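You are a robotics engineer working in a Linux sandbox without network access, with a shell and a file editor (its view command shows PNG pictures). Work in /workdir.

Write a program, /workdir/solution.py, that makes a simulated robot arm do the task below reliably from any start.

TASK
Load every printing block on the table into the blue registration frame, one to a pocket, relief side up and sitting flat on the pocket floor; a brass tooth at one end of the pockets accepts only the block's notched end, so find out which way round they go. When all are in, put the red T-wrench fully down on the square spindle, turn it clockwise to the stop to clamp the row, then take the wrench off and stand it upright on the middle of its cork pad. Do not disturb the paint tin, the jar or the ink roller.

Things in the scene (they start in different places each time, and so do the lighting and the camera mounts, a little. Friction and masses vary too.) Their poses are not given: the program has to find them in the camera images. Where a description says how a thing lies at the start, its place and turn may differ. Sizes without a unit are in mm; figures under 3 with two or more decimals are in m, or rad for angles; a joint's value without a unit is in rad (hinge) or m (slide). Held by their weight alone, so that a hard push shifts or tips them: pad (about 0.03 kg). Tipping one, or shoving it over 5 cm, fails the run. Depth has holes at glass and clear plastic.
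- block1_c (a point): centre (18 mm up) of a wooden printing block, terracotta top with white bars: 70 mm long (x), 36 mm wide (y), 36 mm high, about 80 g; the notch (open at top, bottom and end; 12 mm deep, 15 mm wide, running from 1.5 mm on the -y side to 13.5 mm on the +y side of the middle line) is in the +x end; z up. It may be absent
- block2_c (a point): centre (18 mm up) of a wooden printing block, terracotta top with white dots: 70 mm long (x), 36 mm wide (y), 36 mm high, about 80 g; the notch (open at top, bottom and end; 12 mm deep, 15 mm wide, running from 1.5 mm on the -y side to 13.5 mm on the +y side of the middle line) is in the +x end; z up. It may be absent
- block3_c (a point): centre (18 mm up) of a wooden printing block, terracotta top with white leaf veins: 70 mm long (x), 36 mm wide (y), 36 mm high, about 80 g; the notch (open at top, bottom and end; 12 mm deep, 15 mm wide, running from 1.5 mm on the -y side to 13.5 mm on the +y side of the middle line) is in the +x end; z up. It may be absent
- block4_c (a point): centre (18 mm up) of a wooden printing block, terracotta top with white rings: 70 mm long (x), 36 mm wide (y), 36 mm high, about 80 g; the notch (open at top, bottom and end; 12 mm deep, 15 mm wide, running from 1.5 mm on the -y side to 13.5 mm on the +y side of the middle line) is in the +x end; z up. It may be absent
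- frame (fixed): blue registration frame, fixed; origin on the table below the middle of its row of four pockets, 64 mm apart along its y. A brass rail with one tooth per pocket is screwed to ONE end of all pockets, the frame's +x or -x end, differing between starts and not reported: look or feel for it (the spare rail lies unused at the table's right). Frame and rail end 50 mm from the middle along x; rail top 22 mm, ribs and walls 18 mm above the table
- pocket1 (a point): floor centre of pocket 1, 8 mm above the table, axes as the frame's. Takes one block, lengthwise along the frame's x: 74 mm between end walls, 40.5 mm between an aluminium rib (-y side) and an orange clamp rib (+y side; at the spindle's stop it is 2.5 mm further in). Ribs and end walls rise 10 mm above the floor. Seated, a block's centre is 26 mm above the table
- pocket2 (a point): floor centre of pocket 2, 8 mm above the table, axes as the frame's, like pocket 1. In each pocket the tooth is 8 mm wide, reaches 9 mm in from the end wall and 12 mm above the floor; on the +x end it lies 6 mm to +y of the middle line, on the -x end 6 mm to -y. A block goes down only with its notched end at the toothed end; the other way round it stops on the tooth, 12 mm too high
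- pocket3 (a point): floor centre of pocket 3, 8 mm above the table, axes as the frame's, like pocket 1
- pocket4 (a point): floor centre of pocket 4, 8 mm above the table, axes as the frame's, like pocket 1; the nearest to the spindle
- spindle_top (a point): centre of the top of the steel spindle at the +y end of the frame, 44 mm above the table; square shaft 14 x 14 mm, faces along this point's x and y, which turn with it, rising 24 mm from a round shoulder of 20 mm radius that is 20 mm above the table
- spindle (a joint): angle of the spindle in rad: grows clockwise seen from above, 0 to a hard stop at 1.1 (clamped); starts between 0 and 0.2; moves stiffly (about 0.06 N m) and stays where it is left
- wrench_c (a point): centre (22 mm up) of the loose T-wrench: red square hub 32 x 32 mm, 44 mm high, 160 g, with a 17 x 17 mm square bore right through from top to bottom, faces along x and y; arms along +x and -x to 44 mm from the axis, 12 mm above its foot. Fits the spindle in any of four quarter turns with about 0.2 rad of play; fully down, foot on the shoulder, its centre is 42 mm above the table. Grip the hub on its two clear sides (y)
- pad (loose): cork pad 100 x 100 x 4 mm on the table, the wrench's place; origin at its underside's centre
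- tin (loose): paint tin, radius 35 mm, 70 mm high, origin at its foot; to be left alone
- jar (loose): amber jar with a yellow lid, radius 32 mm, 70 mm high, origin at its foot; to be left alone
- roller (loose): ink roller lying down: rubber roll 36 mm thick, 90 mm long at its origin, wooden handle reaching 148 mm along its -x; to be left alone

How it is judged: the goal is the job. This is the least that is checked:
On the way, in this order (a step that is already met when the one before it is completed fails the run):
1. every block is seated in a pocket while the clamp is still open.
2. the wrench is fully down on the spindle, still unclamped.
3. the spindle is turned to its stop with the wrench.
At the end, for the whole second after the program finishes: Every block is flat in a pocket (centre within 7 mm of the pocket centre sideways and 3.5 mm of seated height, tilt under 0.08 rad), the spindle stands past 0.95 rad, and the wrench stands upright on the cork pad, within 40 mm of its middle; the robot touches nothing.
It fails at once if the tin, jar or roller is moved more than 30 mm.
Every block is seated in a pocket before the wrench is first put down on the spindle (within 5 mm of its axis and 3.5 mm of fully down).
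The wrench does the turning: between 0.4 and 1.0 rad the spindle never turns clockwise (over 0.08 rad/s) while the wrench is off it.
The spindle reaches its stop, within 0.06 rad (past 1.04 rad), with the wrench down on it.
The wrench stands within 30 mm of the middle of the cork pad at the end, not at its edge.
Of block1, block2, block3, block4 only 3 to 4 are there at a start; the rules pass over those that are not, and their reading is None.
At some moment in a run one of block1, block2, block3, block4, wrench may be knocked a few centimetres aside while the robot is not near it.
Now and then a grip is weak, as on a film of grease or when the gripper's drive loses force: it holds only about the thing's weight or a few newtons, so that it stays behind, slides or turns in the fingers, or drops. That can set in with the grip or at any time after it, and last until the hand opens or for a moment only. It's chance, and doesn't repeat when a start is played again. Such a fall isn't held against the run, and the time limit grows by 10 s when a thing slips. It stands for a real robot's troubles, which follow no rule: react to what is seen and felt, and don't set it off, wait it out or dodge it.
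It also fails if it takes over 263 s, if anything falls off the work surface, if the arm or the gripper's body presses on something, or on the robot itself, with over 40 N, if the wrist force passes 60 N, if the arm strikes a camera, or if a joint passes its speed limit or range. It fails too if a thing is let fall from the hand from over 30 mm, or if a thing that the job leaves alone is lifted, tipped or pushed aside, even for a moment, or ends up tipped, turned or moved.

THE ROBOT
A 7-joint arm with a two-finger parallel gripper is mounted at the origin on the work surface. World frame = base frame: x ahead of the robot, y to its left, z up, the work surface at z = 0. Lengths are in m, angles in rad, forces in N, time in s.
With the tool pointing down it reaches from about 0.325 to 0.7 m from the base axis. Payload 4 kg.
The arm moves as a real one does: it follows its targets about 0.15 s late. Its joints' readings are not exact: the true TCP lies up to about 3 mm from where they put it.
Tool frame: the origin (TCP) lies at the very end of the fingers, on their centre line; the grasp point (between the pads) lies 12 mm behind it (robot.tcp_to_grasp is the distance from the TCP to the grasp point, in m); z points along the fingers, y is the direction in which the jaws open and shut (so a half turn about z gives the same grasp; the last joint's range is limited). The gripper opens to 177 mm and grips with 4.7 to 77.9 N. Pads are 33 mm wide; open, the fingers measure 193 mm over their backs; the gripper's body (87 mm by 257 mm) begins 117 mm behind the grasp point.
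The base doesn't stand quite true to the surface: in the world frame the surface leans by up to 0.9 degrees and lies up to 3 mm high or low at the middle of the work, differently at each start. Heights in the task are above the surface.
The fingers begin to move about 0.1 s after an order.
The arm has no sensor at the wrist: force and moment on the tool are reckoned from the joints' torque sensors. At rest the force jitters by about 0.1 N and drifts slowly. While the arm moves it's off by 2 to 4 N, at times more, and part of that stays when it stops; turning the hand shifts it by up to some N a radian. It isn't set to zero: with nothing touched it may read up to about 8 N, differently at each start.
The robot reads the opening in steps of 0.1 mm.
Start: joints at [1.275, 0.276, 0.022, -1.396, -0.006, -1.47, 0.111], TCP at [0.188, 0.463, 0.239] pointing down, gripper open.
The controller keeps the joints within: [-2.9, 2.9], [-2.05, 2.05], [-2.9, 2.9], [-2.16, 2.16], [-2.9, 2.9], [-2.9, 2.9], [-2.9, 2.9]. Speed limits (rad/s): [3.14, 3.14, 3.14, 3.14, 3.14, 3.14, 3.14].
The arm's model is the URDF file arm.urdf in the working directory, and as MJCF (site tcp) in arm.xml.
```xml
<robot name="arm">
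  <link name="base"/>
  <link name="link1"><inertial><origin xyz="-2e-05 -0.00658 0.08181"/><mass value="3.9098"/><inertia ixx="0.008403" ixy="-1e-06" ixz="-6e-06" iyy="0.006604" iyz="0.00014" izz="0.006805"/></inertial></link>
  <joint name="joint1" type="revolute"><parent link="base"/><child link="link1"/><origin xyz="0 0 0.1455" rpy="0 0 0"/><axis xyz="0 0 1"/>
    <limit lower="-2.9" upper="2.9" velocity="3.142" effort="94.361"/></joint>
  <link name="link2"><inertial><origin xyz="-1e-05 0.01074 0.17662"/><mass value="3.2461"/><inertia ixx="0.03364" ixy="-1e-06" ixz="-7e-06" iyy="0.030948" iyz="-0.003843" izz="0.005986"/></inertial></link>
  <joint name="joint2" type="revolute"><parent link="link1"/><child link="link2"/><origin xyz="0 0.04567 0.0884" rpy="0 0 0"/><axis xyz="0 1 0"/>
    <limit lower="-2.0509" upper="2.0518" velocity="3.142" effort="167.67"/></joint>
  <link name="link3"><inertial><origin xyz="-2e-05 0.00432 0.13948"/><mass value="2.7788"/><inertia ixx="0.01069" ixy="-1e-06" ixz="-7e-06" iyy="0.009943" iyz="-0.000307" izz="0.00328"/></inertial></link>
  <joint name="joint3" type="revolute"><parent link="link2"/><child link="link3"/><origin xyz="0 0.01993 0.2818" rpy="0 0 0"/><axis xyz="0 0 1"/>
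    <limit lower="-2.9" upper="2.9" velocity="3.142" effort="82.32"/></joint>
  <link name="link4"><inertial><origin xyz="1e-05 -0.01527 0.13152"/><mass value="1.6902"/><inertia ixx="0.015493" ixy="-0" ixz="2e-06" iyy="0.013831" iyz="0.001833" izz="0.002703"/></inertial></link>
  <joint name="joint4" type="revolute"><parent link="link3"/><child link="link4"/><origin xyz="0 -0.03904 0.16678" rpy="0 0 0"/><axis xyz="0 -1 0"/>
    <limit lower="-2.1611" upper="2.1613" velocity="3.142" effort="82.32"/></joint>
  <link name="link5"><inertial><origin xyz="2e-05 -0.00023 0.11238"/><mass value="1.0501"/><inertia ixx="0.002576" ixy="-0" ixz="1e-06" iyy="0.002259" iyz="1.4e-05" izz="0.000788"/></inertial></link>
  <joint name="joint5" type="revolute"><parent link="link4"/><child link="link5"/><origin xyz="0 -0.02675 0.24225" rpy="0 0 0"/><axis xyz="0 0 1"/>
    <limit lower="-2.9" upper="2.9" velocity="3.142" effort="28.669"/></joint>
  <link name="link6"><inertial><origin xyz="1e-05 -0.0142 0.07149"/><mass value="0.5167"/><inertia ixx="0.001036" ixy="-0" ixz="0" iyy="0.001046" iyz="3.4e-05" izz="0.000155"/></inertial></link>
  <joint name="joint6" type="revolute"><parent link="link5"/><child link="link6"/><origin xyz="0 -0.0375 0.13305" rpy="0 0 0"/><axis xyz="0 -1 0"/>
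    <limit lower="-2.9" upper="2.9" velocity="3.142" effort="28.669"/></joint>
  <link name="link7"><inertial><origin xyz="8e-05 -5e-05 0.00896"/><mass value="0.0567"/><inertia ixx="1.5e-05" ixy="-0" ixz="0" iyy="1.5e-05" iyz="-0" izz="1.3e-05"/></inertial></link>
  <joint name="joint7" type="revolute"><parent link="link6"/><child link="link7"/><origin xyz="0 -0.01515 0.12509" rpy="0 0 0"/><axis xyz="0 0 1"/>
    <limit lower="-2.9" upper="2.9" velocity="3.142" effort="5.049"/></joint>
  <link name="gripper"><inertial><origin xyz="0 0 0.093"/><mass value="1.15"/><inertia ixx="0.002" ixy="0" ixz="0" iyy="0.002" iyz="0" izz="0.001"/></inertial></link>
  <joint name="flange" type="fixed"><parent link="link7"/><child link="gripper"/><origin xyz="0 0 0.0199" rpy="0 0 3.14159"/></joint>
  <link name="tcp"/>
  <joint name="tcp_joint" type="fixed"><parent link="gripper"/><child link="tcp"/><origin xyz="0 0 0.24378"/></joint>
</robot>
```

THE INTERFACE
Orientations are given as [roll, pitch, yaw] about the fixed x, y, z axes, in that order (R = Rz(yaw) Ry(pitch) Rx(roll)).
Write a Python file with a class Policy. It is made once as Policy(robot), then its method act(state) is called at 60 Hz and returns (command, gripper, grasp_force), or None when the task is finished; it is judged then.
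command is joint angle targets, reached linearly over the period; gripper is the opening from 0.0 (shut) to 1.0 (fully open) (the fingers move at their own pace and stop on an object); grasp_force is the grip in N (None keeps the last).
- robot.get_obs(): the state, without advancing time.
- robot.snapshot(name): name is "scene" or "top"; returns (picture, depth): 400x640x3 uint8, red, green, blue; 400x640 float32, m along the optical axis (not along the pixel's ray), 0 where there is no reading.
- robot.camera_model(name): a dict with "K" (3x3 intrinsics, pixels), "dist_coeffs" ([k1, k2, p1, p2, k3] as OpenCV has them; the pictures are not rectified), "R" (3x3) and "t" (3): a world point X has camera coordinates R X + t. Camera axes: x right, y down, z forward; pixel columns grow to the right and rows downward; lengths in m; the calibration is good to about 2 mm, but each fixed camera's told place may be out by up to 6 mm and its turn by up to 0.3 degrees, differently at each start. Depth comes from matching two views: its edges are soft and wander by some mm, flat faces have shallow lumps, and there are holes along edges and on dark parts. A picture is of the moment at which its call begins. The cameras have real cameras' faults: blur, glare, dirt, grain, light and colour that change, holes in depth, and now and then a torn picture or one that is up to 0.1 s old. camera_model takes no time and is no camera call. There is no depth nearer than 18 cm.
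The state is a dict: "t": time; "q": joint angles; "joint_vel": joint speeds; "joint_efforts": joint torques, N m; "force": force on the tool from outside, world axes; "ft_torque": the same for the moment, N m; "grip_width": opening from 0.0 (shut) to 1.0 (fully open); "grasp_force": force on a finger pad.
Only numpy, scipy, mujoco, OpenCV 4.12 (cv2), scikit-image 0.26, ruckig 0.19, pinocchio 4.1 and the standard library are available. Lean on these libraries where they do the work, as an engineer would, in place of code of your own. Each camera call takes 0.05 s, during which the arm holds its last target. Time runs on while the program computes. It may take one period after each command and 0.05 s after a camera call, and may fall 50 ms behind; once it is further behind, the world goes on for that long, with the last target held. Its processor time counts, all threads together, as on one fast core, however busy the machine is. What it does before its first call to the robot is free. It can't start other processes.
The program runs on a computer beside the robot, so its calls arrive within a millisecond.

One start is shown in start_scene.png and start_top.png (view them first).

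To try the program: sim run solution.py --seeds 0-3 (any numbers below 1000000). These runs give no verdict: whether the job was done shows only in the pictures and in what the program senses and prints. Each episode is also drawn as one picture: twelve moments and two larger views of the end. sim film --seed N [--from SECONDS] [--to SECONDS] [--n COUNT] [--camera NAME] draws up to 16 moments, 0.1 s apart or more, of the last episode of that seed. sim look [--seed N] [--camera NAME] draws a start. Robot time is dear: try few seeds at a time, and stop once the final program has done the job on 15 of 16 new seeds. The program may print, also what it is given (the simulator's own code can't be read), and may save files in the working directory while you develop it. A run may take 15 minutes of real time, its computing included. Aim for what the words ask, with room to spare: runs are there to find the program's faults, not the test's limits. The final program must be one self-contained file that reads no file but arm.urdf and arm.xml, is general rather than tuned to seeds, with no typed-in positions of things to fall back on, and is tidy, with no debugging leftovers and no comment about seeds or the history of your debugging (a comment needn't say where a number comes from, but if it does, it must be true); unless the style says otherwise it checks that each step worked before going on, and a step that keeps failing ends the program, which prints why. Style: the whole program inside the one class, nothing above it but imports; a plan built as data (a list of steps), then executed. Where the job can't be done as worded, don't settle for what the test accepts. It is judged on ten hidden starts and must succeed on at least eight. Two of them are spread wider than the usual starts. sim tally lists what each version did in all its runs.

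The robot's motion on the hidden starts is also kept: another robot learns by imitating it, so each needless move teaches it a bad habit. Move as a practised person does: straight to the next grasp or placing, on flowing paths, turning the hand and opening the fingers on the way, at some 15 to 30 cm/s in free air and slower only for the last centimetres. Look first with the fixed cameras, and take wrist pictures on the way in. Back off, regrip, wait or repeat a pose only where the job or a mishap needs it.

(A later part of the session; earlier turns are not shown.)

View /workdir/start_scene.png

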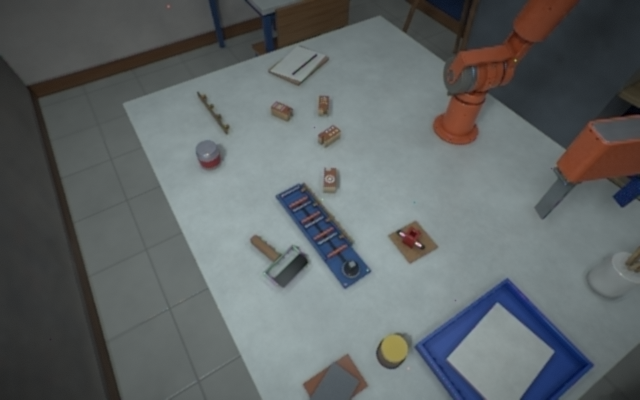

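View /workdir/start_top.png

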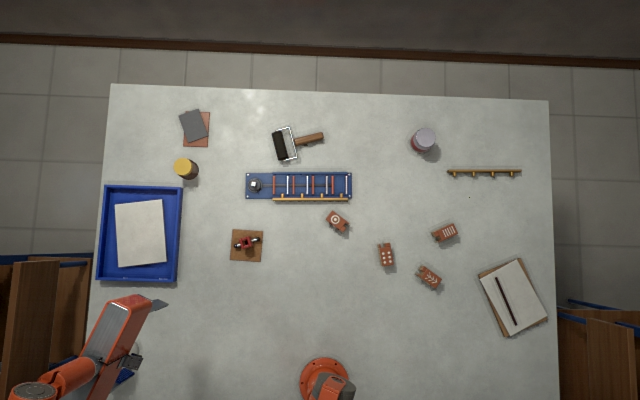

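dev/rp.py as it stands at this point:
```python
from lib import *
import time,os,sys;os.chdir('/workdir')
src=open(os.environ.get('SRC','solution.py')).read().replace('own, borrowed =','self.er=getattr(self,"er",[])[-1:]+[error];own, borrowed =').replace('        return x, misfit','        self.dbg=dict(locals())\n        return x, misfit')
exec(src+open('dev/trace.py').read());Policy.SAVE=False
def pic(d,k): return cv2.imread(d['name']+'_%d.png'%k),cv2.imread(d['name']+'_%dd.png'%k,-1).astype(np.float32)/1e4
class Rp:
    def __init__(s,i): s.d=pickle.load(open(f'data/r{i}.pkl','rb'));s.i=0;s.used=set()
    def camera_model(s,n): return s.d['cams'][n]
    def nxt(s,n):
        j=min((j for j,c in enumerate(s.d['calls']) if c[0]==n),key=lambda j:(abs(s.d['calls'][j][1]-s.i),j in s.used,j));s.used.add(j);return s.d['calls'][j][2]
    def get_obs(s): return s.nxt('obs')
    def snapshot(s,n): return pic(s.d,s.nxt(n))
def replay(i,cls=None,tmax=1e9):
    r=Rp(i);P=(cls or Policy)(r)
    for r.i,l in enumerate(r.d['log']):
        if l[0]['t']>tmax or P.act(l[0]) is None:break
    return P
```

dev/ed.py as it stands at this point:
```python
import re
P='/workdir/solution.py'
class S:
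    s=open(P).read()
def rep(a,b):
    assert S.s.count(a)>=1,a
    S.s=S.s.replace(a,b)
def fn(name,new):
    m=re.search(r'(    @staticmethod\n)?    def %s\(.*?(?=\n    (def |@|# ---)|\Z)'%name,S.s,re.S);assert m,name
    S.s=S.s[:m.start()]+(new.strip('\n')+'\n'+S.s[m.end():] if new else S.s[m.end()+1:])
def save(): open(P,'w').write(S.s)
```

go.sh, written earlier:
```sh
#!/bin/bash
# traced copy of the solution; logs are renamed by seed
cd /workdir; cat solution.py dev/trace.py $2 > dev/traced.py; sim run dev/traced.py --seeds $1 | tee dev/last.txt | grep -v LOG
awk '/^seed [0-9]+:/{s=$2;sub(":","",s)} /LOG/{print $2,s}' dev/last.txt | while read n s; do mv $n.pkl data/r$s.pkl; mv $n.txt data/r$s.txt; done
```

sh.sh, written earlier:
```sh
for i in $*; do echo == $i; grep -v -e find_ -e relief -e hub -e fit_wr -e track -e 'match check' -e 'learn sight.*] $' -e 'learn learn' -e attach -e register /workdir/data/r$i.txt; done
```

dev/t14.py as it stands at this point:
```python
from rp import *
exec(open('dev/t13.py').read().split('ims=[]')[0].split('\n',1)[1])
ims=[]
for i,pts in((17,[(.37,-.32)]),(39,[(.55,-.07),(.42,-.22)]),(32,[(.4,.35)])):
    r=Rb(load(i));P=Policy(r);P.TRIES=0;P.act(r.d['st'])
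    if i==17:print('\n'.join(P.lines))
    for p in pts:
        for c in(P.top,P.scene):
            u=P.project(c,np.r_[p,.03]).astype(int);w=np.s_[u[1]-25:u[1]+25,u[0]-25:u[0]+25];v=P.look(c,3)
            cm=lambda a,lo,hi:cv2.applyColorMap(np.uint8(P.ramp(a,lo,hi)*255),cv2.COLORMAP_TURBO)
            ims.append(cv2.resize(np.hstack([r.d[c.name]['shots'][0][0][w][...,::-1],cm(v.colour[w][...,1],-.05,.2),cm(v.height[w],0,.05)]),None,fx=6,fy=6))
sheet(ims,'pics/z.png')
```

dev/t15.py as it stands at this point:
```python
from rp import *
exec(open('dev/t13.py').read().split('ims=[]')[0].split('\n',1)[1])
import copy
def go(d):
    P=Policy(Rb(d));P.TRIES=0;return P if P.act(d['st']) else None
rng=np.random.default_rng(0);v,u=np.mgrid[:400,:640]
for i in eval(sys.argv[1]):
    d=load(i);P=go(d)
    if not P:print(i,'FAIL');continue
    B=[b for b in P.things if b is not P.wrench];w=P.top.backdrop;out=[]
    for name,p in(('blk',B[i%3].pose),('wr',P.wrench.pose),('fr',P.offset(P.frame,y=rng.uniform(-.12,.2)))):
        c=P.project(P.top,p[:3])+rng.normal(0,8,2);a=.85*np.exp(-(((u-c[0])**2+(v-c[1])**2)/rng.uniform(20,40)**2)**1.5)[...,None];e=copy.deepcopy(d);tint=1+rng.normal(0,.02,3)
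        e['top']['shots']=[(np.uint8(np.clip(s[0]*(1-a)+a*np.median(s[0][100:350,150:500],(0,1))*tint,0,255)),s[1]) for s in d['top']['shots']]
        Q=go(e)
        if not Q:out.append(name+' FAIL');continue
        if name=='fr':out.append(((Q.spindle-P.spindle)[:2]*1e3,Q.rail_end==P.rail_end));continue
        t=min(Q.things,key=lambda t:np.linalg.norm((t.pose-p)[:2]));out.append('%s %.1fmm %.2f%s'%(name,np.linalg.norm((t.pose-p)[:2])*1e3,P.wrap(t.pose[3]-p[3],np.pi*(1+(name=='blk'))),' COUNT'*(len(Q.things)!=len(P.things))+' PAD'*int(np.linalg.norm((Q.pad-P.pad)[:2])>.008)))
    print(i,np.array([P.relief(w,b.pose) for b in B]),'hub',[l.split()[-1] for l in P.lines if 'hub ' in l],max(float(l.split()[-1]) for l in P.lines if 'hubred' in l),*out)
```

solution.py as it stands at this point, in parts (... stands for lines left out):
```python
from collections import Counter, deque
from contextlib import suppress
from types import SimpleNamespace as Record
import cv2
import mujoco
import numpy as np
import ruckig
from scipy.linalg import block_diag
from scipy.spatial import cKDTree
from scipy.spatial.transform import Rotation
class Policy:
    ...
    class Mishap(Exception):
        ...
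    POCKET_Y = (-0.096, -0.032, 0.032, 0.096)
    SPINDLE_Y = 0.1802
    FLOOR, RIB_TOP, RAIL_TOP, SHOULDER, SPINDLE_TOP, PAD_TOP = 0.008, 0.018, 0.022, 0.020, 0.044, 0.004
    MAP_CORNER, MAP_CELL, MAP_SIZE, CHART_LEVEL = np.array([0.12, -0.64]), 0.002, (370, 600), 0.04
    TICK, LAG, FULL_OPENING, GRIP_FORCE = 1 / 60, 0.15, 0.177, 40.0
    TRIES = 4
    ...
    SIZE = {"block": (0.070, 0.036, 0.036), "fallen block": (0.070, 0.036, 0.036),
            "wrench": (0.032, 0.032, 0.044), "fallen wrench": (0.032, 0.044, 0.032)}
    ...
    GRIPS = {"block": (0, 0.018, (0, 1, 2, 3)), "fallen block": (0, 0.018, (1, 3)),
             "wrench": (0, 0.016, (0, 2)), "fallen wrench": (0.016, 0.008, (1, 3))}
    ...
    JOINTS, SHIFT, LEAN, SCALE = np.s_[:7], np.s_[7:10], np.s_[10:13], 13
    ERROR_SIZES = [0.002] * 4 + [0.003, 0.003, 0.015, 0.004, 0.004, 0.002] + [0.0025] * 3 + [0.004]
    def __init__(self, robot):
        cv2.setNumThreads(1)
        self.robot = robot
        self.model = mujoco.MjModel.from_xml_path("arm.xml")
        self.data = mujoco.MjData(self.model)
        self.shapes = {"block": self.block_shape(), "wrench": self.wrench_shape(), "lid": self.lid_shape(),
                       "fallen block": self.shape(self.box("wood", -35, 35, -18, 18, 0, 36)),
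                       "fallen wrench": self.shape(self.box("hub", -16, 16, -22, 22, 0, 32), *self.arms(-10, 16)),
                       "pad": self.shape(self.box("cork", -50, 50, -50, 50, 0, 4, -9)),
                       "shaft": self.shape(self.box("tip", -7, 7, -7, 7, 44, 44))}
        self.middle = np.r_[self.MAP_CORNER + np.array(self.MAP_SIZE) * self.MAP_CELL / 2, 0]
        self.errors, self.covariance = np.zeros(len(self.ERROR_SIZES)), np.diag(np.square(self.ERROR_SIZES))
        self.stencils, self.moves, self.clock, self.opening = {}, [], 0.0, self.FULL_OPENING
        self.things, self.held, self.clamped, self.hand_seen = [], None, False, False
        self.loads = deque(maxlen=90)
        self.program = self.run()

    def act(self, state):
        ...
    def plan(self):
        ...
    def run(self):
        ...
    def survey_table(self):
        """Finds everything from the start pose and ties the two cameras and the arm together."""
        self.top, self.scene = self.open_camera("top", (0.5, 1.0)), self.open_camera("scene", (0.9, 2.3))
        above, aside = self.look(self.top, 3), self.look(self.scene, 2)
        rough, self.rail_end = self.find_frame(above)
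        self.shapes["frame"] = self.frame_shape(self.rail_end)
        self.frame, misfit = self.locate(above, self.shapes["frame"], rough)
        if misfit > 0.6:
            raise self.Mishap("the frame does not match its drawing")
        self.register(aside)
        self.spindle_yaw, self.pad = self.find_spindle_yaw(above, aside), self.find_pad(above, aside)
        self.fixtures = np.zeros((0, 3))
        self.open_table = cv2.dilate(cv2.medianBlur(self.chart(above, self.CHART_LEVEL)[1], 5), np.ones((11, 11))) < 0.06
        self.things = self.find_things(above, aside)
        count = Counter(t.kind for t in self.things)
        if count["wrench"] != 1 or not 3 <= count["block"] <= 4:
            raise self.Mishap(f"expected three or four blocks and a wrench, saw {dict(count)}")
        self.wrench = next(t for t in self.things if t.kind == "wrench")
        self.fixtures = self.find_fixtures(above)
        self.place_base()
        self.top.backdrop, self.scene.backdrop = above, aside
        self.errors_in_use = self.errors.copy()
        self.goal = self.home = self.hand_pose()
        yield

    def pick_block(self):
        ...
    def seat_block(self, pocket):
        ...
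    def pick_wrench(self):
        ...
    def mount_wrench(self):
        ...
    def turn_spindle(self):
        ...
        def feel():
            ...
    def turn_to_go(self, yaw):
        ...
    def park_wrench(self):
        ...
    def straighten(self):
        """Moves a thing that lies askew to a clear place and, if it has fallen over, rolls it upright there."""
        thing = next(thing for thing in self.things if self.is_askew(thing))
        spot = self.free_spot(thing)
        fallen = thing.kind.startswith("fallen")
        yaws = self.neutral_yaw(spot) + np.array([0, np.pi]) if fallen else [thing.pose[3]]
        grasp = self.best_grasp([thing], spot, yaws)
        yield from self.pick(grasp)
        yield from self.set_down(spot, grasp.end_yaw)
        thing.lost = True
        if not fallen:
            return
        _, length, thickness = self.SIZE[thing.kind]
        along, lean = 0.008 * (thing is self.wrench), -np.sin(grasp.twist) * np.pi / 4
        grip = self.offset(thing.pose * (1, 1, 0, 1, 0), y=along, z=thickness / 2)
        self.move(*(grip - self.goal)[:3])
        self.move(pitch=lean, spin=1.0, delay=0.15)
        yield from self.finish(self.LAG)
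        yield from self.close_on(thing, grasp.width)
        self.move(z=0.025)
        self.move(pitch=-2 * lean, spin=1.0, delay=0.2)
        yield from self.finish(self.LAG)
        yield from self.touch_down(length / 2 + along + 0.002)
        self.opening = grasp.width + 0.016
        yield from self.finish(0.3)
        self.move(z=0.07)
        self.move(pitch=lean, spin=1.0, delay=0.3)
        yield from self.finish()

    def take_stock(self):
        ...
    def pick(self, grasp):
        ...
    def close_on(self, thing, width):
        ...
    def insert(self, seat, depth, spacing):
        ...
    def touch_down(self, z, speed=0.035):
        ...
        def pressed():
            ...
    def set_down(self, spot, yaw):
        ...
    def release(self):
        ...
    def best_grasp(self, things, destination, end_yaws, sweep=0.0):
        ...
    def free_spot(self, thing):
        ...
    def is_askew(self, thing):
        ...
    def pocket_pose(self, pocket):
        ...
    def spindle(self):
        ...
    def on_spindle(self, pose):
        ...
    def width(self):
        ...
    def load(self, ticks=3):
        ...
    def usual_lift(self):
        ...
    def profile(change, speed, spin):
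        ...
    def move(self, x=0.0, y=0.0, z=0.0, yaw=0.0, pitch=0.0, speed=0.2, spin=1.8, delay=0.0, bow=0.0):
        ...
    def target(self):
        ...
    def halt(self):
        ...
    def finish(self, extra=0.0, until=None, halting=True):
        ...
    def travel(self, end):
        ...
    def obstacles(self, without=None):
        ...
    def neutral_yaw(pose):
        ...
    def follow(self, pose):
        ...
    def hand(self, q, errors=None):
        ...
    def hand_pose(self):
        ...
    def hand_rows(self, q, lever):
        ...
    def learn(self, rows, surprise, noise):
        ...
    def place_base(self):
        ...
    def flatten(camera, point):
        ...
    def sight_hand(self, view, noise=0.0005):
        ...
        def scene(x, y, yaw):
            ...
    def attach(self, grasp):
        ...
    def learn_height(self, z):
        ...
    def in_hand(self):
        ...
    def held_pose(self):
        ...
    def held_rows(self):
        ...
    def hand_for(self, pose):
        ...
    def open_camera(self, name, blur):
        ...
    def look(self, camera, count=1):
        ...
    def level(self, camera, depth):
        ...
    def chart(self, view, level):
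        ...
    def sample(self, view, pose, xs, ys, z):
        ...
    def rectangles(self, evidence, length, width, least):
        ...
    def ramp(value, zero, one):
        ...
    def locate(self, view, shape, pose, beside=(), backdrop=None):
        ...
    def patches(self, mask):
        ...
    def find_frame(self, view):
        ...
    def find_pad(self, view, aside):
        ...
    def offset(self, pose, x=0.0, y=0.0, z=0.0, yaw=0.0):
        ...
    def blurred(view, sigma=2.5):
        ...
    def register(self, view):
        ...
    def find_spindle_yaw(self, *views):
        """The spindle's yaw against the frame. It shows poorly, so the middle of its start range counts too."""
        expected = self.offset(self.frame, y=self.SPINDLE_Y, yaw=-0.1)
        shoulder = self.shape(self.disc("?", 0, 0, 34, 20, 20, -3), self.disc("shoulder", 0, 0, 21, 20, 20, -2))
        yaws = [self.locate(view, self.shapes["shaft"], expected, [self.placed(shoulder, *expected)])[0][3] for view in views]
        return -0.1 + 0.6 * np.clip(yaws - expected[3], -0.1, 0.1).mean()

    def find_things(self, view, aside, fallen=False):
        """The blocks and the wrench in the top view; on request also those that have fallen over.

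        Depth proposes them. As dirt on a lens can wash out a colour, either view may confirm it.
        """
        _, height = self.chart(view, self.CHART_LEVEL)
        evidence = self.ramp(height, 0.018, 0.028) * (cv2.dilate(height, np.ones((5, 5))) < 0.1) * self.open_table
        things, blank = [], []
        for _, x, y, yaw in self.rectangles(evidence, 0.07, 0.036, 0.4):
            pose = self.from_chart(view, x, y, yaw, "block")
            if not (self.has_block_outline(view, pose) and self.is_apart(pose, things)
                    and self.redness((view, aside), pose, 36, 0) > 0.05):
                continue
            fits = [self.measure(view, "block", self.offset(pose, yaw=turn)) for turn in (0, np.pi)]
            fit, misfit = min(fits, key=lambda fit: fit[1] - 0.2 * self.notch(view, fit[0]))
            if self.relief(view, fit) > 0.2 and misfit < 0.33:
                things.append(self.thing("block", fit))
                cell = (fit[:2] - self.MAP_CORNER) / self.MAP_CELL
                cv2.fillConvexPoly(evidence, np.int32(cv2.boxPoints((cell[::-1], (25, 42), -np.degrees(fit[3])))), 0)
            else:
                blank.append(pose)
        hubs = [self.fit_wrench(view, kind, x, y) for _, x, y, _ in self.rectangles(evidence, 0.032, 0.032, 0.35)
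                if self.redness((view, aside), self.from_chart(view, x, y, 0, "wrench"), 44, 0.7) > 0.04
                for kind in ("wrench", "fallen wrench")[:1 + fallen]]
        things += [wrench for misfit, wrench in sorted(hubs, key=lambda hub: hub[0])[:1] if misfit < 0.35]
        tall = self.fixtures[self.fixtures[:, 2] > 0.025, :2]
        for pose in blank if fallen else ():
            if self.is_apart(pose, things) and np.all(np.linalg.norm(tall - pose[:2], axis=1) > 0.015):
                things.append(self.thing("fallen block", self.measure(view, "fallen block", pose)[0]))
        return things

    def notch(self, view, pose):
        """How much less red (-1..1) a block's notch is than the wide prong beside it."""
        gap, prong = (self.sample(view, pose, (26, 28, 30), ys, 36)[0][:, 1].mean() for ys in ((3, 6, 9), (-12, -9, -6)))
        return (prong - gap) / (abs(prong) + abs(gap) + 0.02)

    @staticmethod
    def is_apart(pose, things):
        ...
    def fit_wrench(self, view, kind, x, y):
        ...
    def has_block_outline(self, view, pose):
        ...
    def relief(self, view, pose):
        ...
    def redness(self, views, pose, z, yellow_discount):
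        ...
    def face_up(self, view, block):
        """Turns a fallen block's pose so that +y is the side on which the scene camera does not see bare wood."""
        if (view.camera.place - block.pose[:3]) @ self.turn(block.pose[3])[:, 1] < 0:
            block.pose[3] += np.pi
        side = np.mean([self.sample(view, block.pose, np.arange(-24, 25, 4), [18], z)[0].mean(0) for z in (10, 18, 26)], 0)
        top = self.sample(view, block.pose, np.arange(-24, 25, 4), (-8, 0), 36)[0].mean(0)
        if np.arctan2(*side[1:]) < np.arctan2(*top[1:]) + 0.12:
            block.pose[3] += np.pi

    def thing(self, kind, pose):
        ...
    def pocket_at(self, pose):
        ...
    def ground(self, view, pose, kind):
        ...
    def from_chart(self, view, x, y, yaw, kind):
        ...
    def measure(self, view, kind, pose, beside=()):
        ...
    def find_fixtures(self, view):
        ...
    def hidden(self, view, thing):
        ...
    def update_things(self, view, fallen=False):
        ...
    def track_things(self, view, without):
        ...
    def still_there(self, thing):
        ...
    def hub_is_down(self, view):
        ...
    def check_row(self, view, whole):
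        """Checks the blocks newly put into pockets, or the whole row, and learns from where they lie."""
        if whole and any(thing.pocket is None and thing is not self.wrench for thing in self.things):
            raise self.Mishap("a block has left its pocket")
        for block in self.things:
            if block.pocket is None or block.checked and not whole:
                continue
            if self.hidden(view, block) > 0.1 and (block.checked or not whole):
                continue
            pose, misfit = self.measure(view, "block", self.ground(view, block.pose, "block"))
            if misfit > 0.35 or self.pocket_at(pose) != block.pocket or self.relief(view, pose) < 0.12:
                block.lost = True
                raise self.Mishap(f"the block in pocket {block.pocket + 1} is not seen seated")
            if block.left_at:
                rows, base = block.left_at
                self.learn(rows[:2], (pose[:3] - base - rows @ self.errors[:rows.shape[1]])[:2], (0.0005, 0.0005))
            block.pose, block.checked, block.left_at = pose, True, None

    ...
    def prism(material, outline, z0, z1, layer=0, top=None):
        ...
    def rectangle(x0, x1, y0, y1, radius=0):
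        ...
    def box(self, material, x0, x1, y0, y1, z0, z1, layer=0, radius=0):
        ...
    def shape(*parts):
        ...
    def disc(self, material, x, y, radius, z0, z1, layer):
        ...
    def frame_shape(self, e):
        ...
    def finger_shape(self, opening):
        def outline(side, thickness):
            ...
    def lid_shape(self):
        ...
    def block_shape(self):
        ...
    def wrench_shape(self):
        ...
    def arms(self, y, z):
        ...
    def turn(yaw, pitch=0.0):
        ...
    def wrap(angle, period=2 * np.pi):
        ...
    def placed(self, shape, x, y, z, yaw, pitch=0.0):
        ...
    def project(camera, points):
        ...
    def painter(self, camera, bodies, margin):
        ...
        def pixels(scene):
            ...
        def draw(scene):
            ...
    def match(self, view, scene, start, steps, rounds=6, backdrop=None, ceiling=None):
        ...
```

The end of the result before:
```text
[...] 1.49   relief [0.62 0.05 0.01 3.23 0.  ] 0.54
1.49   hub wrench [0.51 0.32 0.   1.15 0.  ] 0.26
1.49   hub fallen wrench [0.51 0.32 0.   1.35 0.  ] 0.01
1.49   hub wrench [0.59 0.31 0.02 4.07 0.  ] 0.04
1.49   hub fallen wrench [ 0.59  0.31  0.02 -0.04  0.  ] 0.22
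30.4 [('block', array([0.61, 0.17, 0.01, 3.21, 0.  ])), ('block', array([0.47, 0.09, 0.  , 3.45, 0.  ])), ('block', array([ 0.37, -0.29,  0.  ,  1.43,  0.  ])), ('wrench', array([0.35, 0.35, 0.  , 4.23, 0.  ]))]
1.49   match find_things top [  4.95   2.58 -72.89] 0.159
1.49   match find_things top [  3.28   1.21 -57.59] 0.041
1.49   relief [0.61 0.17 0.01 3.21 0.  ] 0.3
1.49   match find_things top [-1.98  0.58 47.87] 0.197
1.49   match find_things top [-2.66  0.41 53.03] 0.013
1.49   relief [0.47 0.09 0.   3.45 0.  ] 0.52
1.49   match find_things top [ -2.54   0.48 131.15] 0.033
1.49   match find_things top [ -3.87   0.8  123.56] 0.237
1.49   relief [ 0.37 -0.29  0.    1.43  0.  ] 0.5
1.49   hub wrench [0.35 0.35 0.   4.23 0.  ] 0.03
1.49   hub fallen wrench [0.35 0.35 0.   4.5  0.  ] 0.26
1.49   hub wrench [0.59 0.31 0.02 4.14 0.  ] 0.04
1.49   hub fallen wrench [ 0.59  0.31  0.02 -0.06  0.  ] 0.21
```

```bash
cd /workdir/dev; cat > t16.py <<'E'
from rp import *
exec(open('dev/t13.py').read().split('ims=[]')[0].split('\n',1)[1])
R=[]
class Q(Policy):
    def redness(s,V,p,z,k):
        g=np.arange(-12,13,4);c=[s.sample(v,p,g,g,z)[0].mean(0) for v in V]
        if s.frame is not None:R.append((i,z,*p[:3],*c[0],*c[1]))
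        return super().redness(V,p,z,k)
for i in range(44):
    d=load(i);P=Q(Rb(d));P.TRIES=0;P.act(d['st'])
A=np.array(R);best=np.where((A[:,6]>A[:,9])[:,None],A[:,5:8],A[:,8:11]);F=np.c_[A[:,5:],best[:,1],best[:,1]/np.maximum(best[:,2],.01),A[:,[5,8]].min(1)]
for n,m in(('block',(A[:,1]==36)&(A[:,2]<.7)),('roller',(A[:,1]==36)&(A[:,2]>.7)),('hub',(A[:,1]==44)&(A[:,4]==.004)),('nothub',(A[:,1]==44)&(A[:,4]!=.004))):print(n,m.sum());print(np.percentile(F[m],[0,5,50,95,100],axis=0))
i=12;P=replay(12,Q,1.5);d=P.robot.r.d
for T in(16.18,56.98):
    R.clear();P.robot.r.i=min(range(len(d['log'])),key=lambda i:abs(d['log'][i][0]['t']-T));P.find_things(P.look(P.top,2),P.look(P.scene),True);print(np.array(R))
E
OMP_NUM_THREADS=1 python3 t16.py | grep -v -e survey
```

```text
block 154
[[0.53 0.04 0.   0.57 0.12 0.01 0.14 0.93 0.53]
 [0.6  0.15 0.12 0.62 0.13 0.09 0.17 1.01 0.6 ]
 [0.73 0.22 0.17 0.73 0.18 0.15 0.22 1.26 0.72]
 [0.86 0.26 0.22 0.91 0.23 0.2  0.27 1.61 0.84]
 [0.92 0.31 0.26 1.08 0.27 0.23 0.31 1.88 0.9 ]]
roller 44
[[ 0.09 -0.02 -0.02  0.2  -0.03 -0.06 -0.01 -0.86  0.09]
 [ 0.1  -0.01 -0.02  0.25 -0.02 -0.02 -0.01 -0.69  0.1 ]
 [ 0.18  0.01  0.01  0.32 -0.   -0.    0.01  0.64  0.18]
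 [ 0.39  0.11  0.13  0.51  0.04  0.07  0.11  2.26  0.3 ]
 [ 0.44  0.17  0.21  0.71  0.06  0.12  0.17  3.89  0.39]]
hub 44
[[0.26 0.2  0.13 0.31 0.1  0.03 0.24 1.28 0.26]
 [0.26 0.24 0.14 0.33 0.14 0.07 0.25 1.49 0.26]
 [0.33 0.31 0.17 0.42 0.27 0.14 0.31 1.79 0.33]
 [0.54 0.37 0.26 0.63 0.33 0.2  0.37 1.95 0.47]
 [0.72 0.42 0.29 0.77 0.36 0.27 0.42 2.07 0.55]]
nothub 129
[[ 0.08 -0.09 -0.31  0.26 -0.1  -0.27 -0.05 -4.64  0.08]
 [ 0.11 -0.02 -0.06  0.31 -0.09 -0.24 -0.02 -1.51  0.11]
 [ 0.24  0.01  0.    0.48 -0.01 -0.01  0.01  0.51  0.24]
 [ 0.61  0.07  0.07  0.69  0.03  0.06  0.07  2.59  0.57]
 [ 0.85  0.21  0.22  0.91  0.09  0.11  0.21  4.37  0.69]]
[[12.   36.    0.61  0.17  0.01  0.73  0.21  0.17  0.81  0.19  0.15]
 [12.   36.    0.37 -0.29  0.    0.79  0.25  0.19  0.86  0.22  0.18]
 [12.   36.    0.61  0.12  0.02  0.9   0.21  0.24  0.91  0.18  0.2 ]
 [12.   36.    0.83  0.16  0.    0.13  0.    0.    0.34  0.   -0.01]
 [12.   44.    0.82  0.16  0.    0.13  0.   -0.    0.43  0.   -0.  ]
 [12.   44.    0.58  0.31  0.02  0.4  -0.01 -0.03  0.55 -0.05 -0.16]
 [12.   44.    0.85  0.16  0.    0.13  0.    0.    0.45 -0.   -0.  ]
 [12.   44.    0.78  0.15  0.    0.21  0.   -0.01  0.7  -0.01 -0.02]]
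[[12.   36.    0.62  0.11  0.01  0.77  0.24  0.21  0.87  0.22  0.15]
 [12.   36.    0.61  0.17  0.01  0.76  0.21  0.18  0.84  0.2   0.16]
 [12.   36.    0.62  0.05  0.01  0.77  0.23  0.2   0.91  0.23  0.17]
 [12.   36.    0.83  0.16  0.    0.14  0.   -0.    0.36 -0.   -0.01]
 [12.   44.    0.51  0.32  0.    0.48  0.47  0.23  0.59  0.3   0.15]
 [12.   44.    0.84  0.16  0.    0.14  0.   -0.01  0.42 -0.   -0.01]
 [12.   44.    0.59  0.31  0.02  0.43 -0.01 -0.03  0.53 -0.06 -0.18]
 [12.   44.    0.81  0.16  0.    0.14  0.    0.    0.46 -0.   -0.01]]
```

```bash
cd /workdir/dev; python3 - <<'E'
from ed import *
fn('redness','''
    def top_colour(self, views, pose, kind):
        """Brightness, redness and red-to-yellow ratio of a thing's top, each from the less hazy view."""
        grid = np.arange(-12, 13, 4)
        seen = np.array([self.sample(view, pose, grid, grid, 1000 * self.SIZE[kind][2])[0].mean(0) for view in views])
        _, red, yellow = seen[seen[:, 1].argmax()]
        return seen[:, 0].min(), red, red / max(yellow, 0.01)
''')
fn('find_things','''
    def find_things(self, view, aside, fallen=False):
        """The blocks and the wrench in the top view; on request also those that have fallen over.

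        Depth proposes them. As dirt on a lens can wash out a colour, either view may confirm it.
        """
        _, height = self.chart(view, self.CHART_LEVEL)
        evidence = self.ramp(height, 0.018, 0.028) * (cv2.dilate(height, np.ones((5, 5))) < 0.1) * self.open_table
        things, blank, hubs = [], [], []
        for _, x, y, yaw in self.rectangles(evidence, 0.07, 0.036, 0.4):
            pose = self.from_chart(view, x, y, yaw, "block")
            bright, red, hue = self.top_colour((view, aside), pose, "block")
            if bright < 0.45 or red < 0.08 or not self.has_block_outline(view, pose) or not self.is_apart(pose, things):
                continue
            fits = [self.measure(view, "block", self.offset(pose, yaw=turn)) for turn in (0, np.pi)]
            fit, misfit = min(fits, key=lambda fit: fit[1] - 0.2 * self.notch(view, fit[0]))
            if self.relief(view, fit) > 0.18 and misfit < (0.35 if hue > 0.8 * self.terracotta else 0.1):
                things.append(self.thing("block", fit))
                cell = (fit[:2] - self.MAP_CORNER) / self.MAP_CELL
                cv2.fillConvexPoly(evidence, np.int32(cv2.boxPoints((cell[::-1], (25, 42), -np.degrees(fit[3])))), 0)
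            else:
                blank.append(pose)
        for _, x, y, _ in self.rectangles(evidence, 0.032, 0.032, 0.35):
            _, red, hue = self.top_colour((view, aside), self.from_chart(view, x, y, 0, "wrench"), "wrench")
            if red > 0.12 and hue > 1.05:
                hubs += [self.fit_wrench(view, kind, x, y) for kind in ("wrench", "fallen wrench")[:1 + fallen]]
        things += [wrench for misfit, wrench in sorted(hubs, key=lambda hub: hub[0])[:1] if misfit < 0.35]
        tall = self.fixtures[self.fixtures[:, 2] > 0.025, :2]
        for pose in blank if fallen else ():
            if self.is_apart(pose, things) and np.all(np.linalg.norm(tall - pose[:2], axis=1) > 0.015):
                things.append(self.thing("fallen block", self.measure(view, "fallen block", pose)[0]))
        return things
''')
rep("        self.fixtures = np.zeros((0, 3))\n","        self.fixtures, self.terracotta = np.zeros((0, 3)), 0.0\n")
rep('''        self.fixtures = self.find_fixtures(above)
''','''        self.fixtures = self.find_fixtures(above)
        self.terracotta = np.median([self.top_colour((above, aside), t.pose, t.kind)[2] for t in self.things if t.kind == "block"])
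''')
rep("np.arctan2(*top[1:]) + 0.12","np.arctan2(*top[1:]) + 0.07")
rep('''        spot = self.free_spot(thing)
        fallen''','''        self.straightenings += 1
        if self.straightenings > 2 * self.TRIES:
            raise self.Mishap(f"the {thing.kind} still lies askew")
        spot = self.free_spot(thing)
        fallen''')
rep("self.things, self.held, self.clamped, self.hand_seen = [], None, False, False","self.things, self.held, self.clamped, self.hand_seen, self.straightenings = [], None, False, False, 0")
rep("if misfit > 0.35 or self.pocket_at(pose) != block.pocket or self.relief(view, pose) < 0.12:","if misfit > 0.35 or self.pocket_at(pose) != block.pocket or not self.has_block_outline(view, pose):")
save()
t=open('trace.py').read();t=t[:t.index('    def redness')]+'''    def hub_is_down(s,v):
        r=super().hub_is_down(v);s.say('turn: down?',r);return r
'''
open('trace.py','w').write(t)
E
sed -i "s/,max(float(l.split()\[-1\]) for l in P.lines if 'hubred' in l)//" t15.py
for k in 0 1 2 3; do OMP_NUM_THREADS=1 python3 t15.py "range($k*11,$k*11+11)" > o$k.txt 2>&1 & done; wait; cat o?.txt | cut -c1-130 | grep -e FAIL -e COUNT -e PAD -e Error -e ' -\?3\.1'; cat o?.txt | awk -F'[][]' '/hub/{printf "%d ", split($2,a," ")}'; echo
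cd ..; dev/go.sh 11,17,22,28,39,41; sh dev/sh.sh 11 17 22 28 39 41| grep -e == -e touch -e turn -e learn -e update | cut -c1-200
```

```text
2 [0.37 0.59 0.62] hub ['0.05'] blk 0.7mm -0.01 wr FAIL (array([-0.06, -0.07]), True)
3 [0.47 0.68 0.71 0.46] hub ['0.02'] blk 2.8mm 3.13 wr 0.5mm 0.00 (array([0.59, 0.14]), True)
9 [0.75 0.84 0.56] hub ['0.05'] blk 0.5mm 0.01 wr FAIL (array([0.23, 0.11]), True)
14 [0.56 0.68 0.49 0.58] hub ['0.03'] blk 1.3mm 0.02 wr 0.2mm -0.00 fr FAIL
26 [0.55 0.64 0.56] hub ['0.05'] blk 1.0mm 0.00 wr FAIL (array([-0.22,  0.14]), True)
39 [0.59 0.62 0.39 0.6 ] hub ['0.03'] blk 1.2mm 0.02 wr 0.2mm 0.00 fr FAIL
4 4 3 4 4 3 4 4 4 3 4 3 3 4 4 3 3 4 4 4 4 3 4 4 3 3 3 3 3 4 3 3 3 4 3 3 3 4 4 4 4 3 3 3 
seed 11: ran (36.72 s, 1.18 s of it while the program computed)
  peaks (forces smoothed over 0.04 s; joint_speed as a share of its limit): {'wrist_N': 26.58, 'joint_speed': 0.73}
  printed:
    Done: the blocks are clamped and the wrench is on its pad.
seed 17: ran (41.78 s, 1.99 s of it while the program computed)
  peaks (forces smoothed over 0.04 s; joint_speed as a share of its limit): {'wrist_N': 25.83, 'joint_speed': 0.57}
  printed:
    Done: the blocks are clamped and the wrench is on its pad.
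seed 22: ran (49.23 s, 1.66 s of it while the program computed)
  peaks (forces smoothed over 0.04 s; joint_speed as a share of its limit): {'wrist_N': 23.54, 'joint_speed': 0.72}
  printed:
    18.2 s, seat_block: the block slipped out of the fingers
    Done: the blocks are clamped and the wrench is on its pad.
seed 28: ran (34.63 s, 1.12 s of it while the program computed)
  peaks (forces smoothed over 0.04 s; joint_speed as a share of its limit): {'wrist_N': 24.77, 'joint_speed': 0.7}
  printed:
    Done: the blocks are clamped and the wrench is on its pad.
seed 39: ran (42.03 s, 1.35 s of it while the program computed)
  peaks (forces smoothed over 0.04 s; joint_speed as a share of its limit): {'wrist_N': 18.9, 'joint_speed': 0.51}
  printed:
    Done: the blocks are clamped and the wrench is on its pad.
seed 41: ran (41.18 s, 1.61 s of it while the program computed)
  peaks (forces smoothed over 0.04 s; joint_speed as a share of its limit): {'wrist_N': 20.17, 'joint_speed': 0.65}
  printed:
    11.6 s, seat_block: the block slipped out of the fingers
    Done: the blocks are clamped and the wrench is on its pad.
seed 11 drawn, picture: /workdir/pics/film_68_11.png
seed 17 drawn, picture: /workdir/pics/film_68_17.png
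seed 22 drawn, picture: /workdir/pics/film_68_22.png
seed 28 drawn, picture: /workdir/pics/film_68_28.png
seed 39 drawn, picture: /workdir/pics/film_68_39.png
seed 41 drawn, picture: /workdir/pics/film_68_41.png
6 run
== 11
8.78 touch True dz 0.3 [ 0.02 -0.03 -0.1   1.66  0.31]
12.07 learn check_row [-2.07  0.3 ] 
15.88 touch True dz -0.5 [ 0.06  0.03 -0.02  0.26  0.47]
19.18 learn check_row [-0.16 -0.42] 
23.10 touch True dz -0.1 [ 0.02 -0.04 -0.08  1.4  -1.25]
25.87 learn check_row [1.32 1.2 ] 
29.00 touch True dz 0.4 [ 0.05 -0.07 -0.1  -0.18  0.06]
29.00 turn from -0.085 [ 0.89  0.29  1.19 -1.4   2.34 -2.07 12.76 -6.42 -2.31  1.3   4.98  3.79 -1.07 -3.74]
31.77 turned to 1.5 Mz 0.64 w 31.8
33.92 touch True dz 7.7 [ 0.62 -0.42 -0.11 -1.88 -1.27]
== 17
8.54 touch True dz -0.5 [ 0.27 -0.06 -0.09  0.4  -0.21]
8.56 update True [('block', [0.639, -0.278, 0.0, 0.724], None, False), ('block', [0.54, 0.189, 0.008, 0.096], 3, False), ('block', [0.428, -0.272, 0.0, 4.78], None, False), ('block', [0.501, -0.171, 0
11.57 learn check_row [-0.14 -0.18] 
14.98 touch True dz -0.3 [ 0.26 -0.07 -0.02  0.32 -0.16]
15.00 update True [('block', [0.639, -0.278, 0.0, 0.724], None, False), ('block', [0.539, 0.189, 0.008, 0.101], 3, False), ('block', [0.429, -0.271, 0.0, 4.789], None, False), ('block', [0.546, 0.125,
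18.21 learn check_row [0.18 1.07] 
21.79 touch True dz -0.1 [ 0.3  -0.31  0.01  0.51 -0.25]
21.81 update True [('block', [0.552, 0.062, 0.008, 0.096], 1, False), ('block', [0.539, 0.189, 0.008, 0.101], 3, False), ('block', [0.429, -0.272, 0.0, 4.787], None, False), ('block', [0.546, 0.127, 0
24.93 learn check_row [-0.6   0.49] 
28.31 touch True dz -0.2 [ 0.03 -0.29 -0.07 -0.5   0.65]
31.09 learn check_row [ 0.66 -0.54] 
34.17 touch True dz -0.1 [ 0.16 -0.16 -0.05 -0.45 -0.07]
34.17 turn from -0.114 [  0.07   0.92  -0.26  -0.47   1.15   0.29  10.52  -7.11   5.5   -0.39 -11.57   3.34  -1.38  -2.55]
36.91 turned to 1.494 Mz 0.46 w 31.8
38.94 touch True dz 7.8 [ 0.2   0.28 -0.09  0.04 -0.22]
== 22
8.64 touch True dz -0.7 [-0.05 -0.02 -0.06  0.39  0.59]
11.16 learn check_row [-0.42  0.61] 
15.22 touch True dz 0.2 [ 0.05  0.03 -0.02  0.48  0.53]
17.74 learn check_row [-1.    0.98] 
20.73 update True [('block', [0.449, -0.414, 0.0, 0.324], None, False), ('block', [0.508, 0.057, 0.008, 0.465], 3, False), ('block', [0.656, -0.234, 0.0, 3.365], None, False), ('block', [0.535, 0.001,
27.94 touch True dz -0.3 [ 0.22  0.12 -0.05  0.2   0.26]
30.23 learn check_row [ 0.02 -0.97] 
34.16 touch True dz -0.3 [ 0.41 -0.02 -0.03  2.82 -0.64]
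37.51 learn check_row [-0.07  0.03] 
41.21 touch True dz -0.2 [ 0.1  -0.09 -0.11  0.02  0.7 ]
41.21 turn from -0.075 [-1.96  0.31  0.21  0.07  1.55 -1.86 11.25 -1.83 -1.76  0.4   4.52 -6.45 -2.54 -1.46]
43.98 turned to 1.497 Mz 0.69 w 31.8
46.27 touch True dz 7.8 [-0.08  0.23 -0.12 -0.54  0.01]
== 28
8.19 touch True dz -0.2 [ 0.13 -0.31 -0.14  2.19 -0.8 ]
10.71 learn check_row [-1.09  0.37] 
14.16 touch True dz -0.4 [ 0.09 -0.03 -0.    0.12  0.97]
17.36 learn check_row [0.03 0.28] 
21.09 touch True dz -0.2 [ 0.19 -0.07 -0.11  0.5   0.53]
24.11 learn check_row [-0.17 -0.14] 
27.11 touch True dz -0.2 [ 0.1  -0.13 -0.11 -0.56  0.33]
27.11 turn from -0.072 [ 0.5   0.83  0.48 -1.07  1.86 -1.71  9.95 -1.8   3.38  0.22 -1.38  7.47  2.72  0.16]
29.88 turned to 1.5 Mz 0.82 w 31.8
31.86 touch True dz 7.9 [ 0.6  -0.3  -0.1  -1.82  0.49]
== 39
8.12 touch True dz 0.4 [ 0.16 -0.19 -0.08  0.15  0.88]
11.07 learn check_row [ 1.54 -0.82] 
14.56 touch True dz 0.5 [ 0.18 -0.47 -0.03  1.85 -0.49]
17.31 learn check_row [ 0.08 -0.18] 
20.71 touch True dz 0.2 [ 0.09 -0.15 -0.04  0.03  0.72]
23.68 learn check_row [-0.6   1.41] 
27.21 touch True dz 0.0 [ 0.19  0.04 -0.01  0.3  -0.43]
30.48 learn check_row [-2.22  2.05] 
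33.94 touch True dz -0.2 [ 0.07  0.01 -0.09  0.03 -0.17]
33.94 turn from -0.04 [  0.3   -0.4   -0.91  -1.51   3.4    0.77  10.51   0.24  -2.29   0.17 -10.67  10.97  -0.17  -1.  ]
36.74 turned to 1.502 Mz 0.7 w 31.8
39.16 touch True dz 7.9 [ 0.68 -0.41 -0.04 -1.8  -0.76]
== 41
8.61 touch True dz -1.2 [ 0.02  0.19 -0.05 -0.07  0.18]
11.06 learn check_row [0.01 0.16] 
13.57 update True [('block', [0.356, -0.307, 0.0, 3.346], None, False), ('block', [0.467, -0.074, 0.0, 3.602], None, False), ('block', [0.461, 0.172, 0.008, 0.457], 2, False), ('wrench', [0.502, 0.391
20.32 touch True dz -0.1 [ 0.04  0.32 -0.01  4.43  0.06]
23.40 learn check_row [-0.67  0.97] 
27.63 touch True dz -0.1 [ 0.15  0.21 -0.04  1.98  1.05]
30.43 learn check_row [-0.32  0.49] 
33.48 touch True dz -0.5 [ 1.28  0.6  -0.02  1.14  0.11]
33.48 turn from -0.088 [-0.97  0.42 -0.53 -1.01  1.77 -0.47 11.12 -4.65  5.03 -0.26 13.68  2.1   0.39 -1.18]
36.25 turned to 1.487 Mz 0.69 w 31.8
38.28 touch True dz 7.9 [ 0.57  0.41 -0.05  0.71 -1.31]
```

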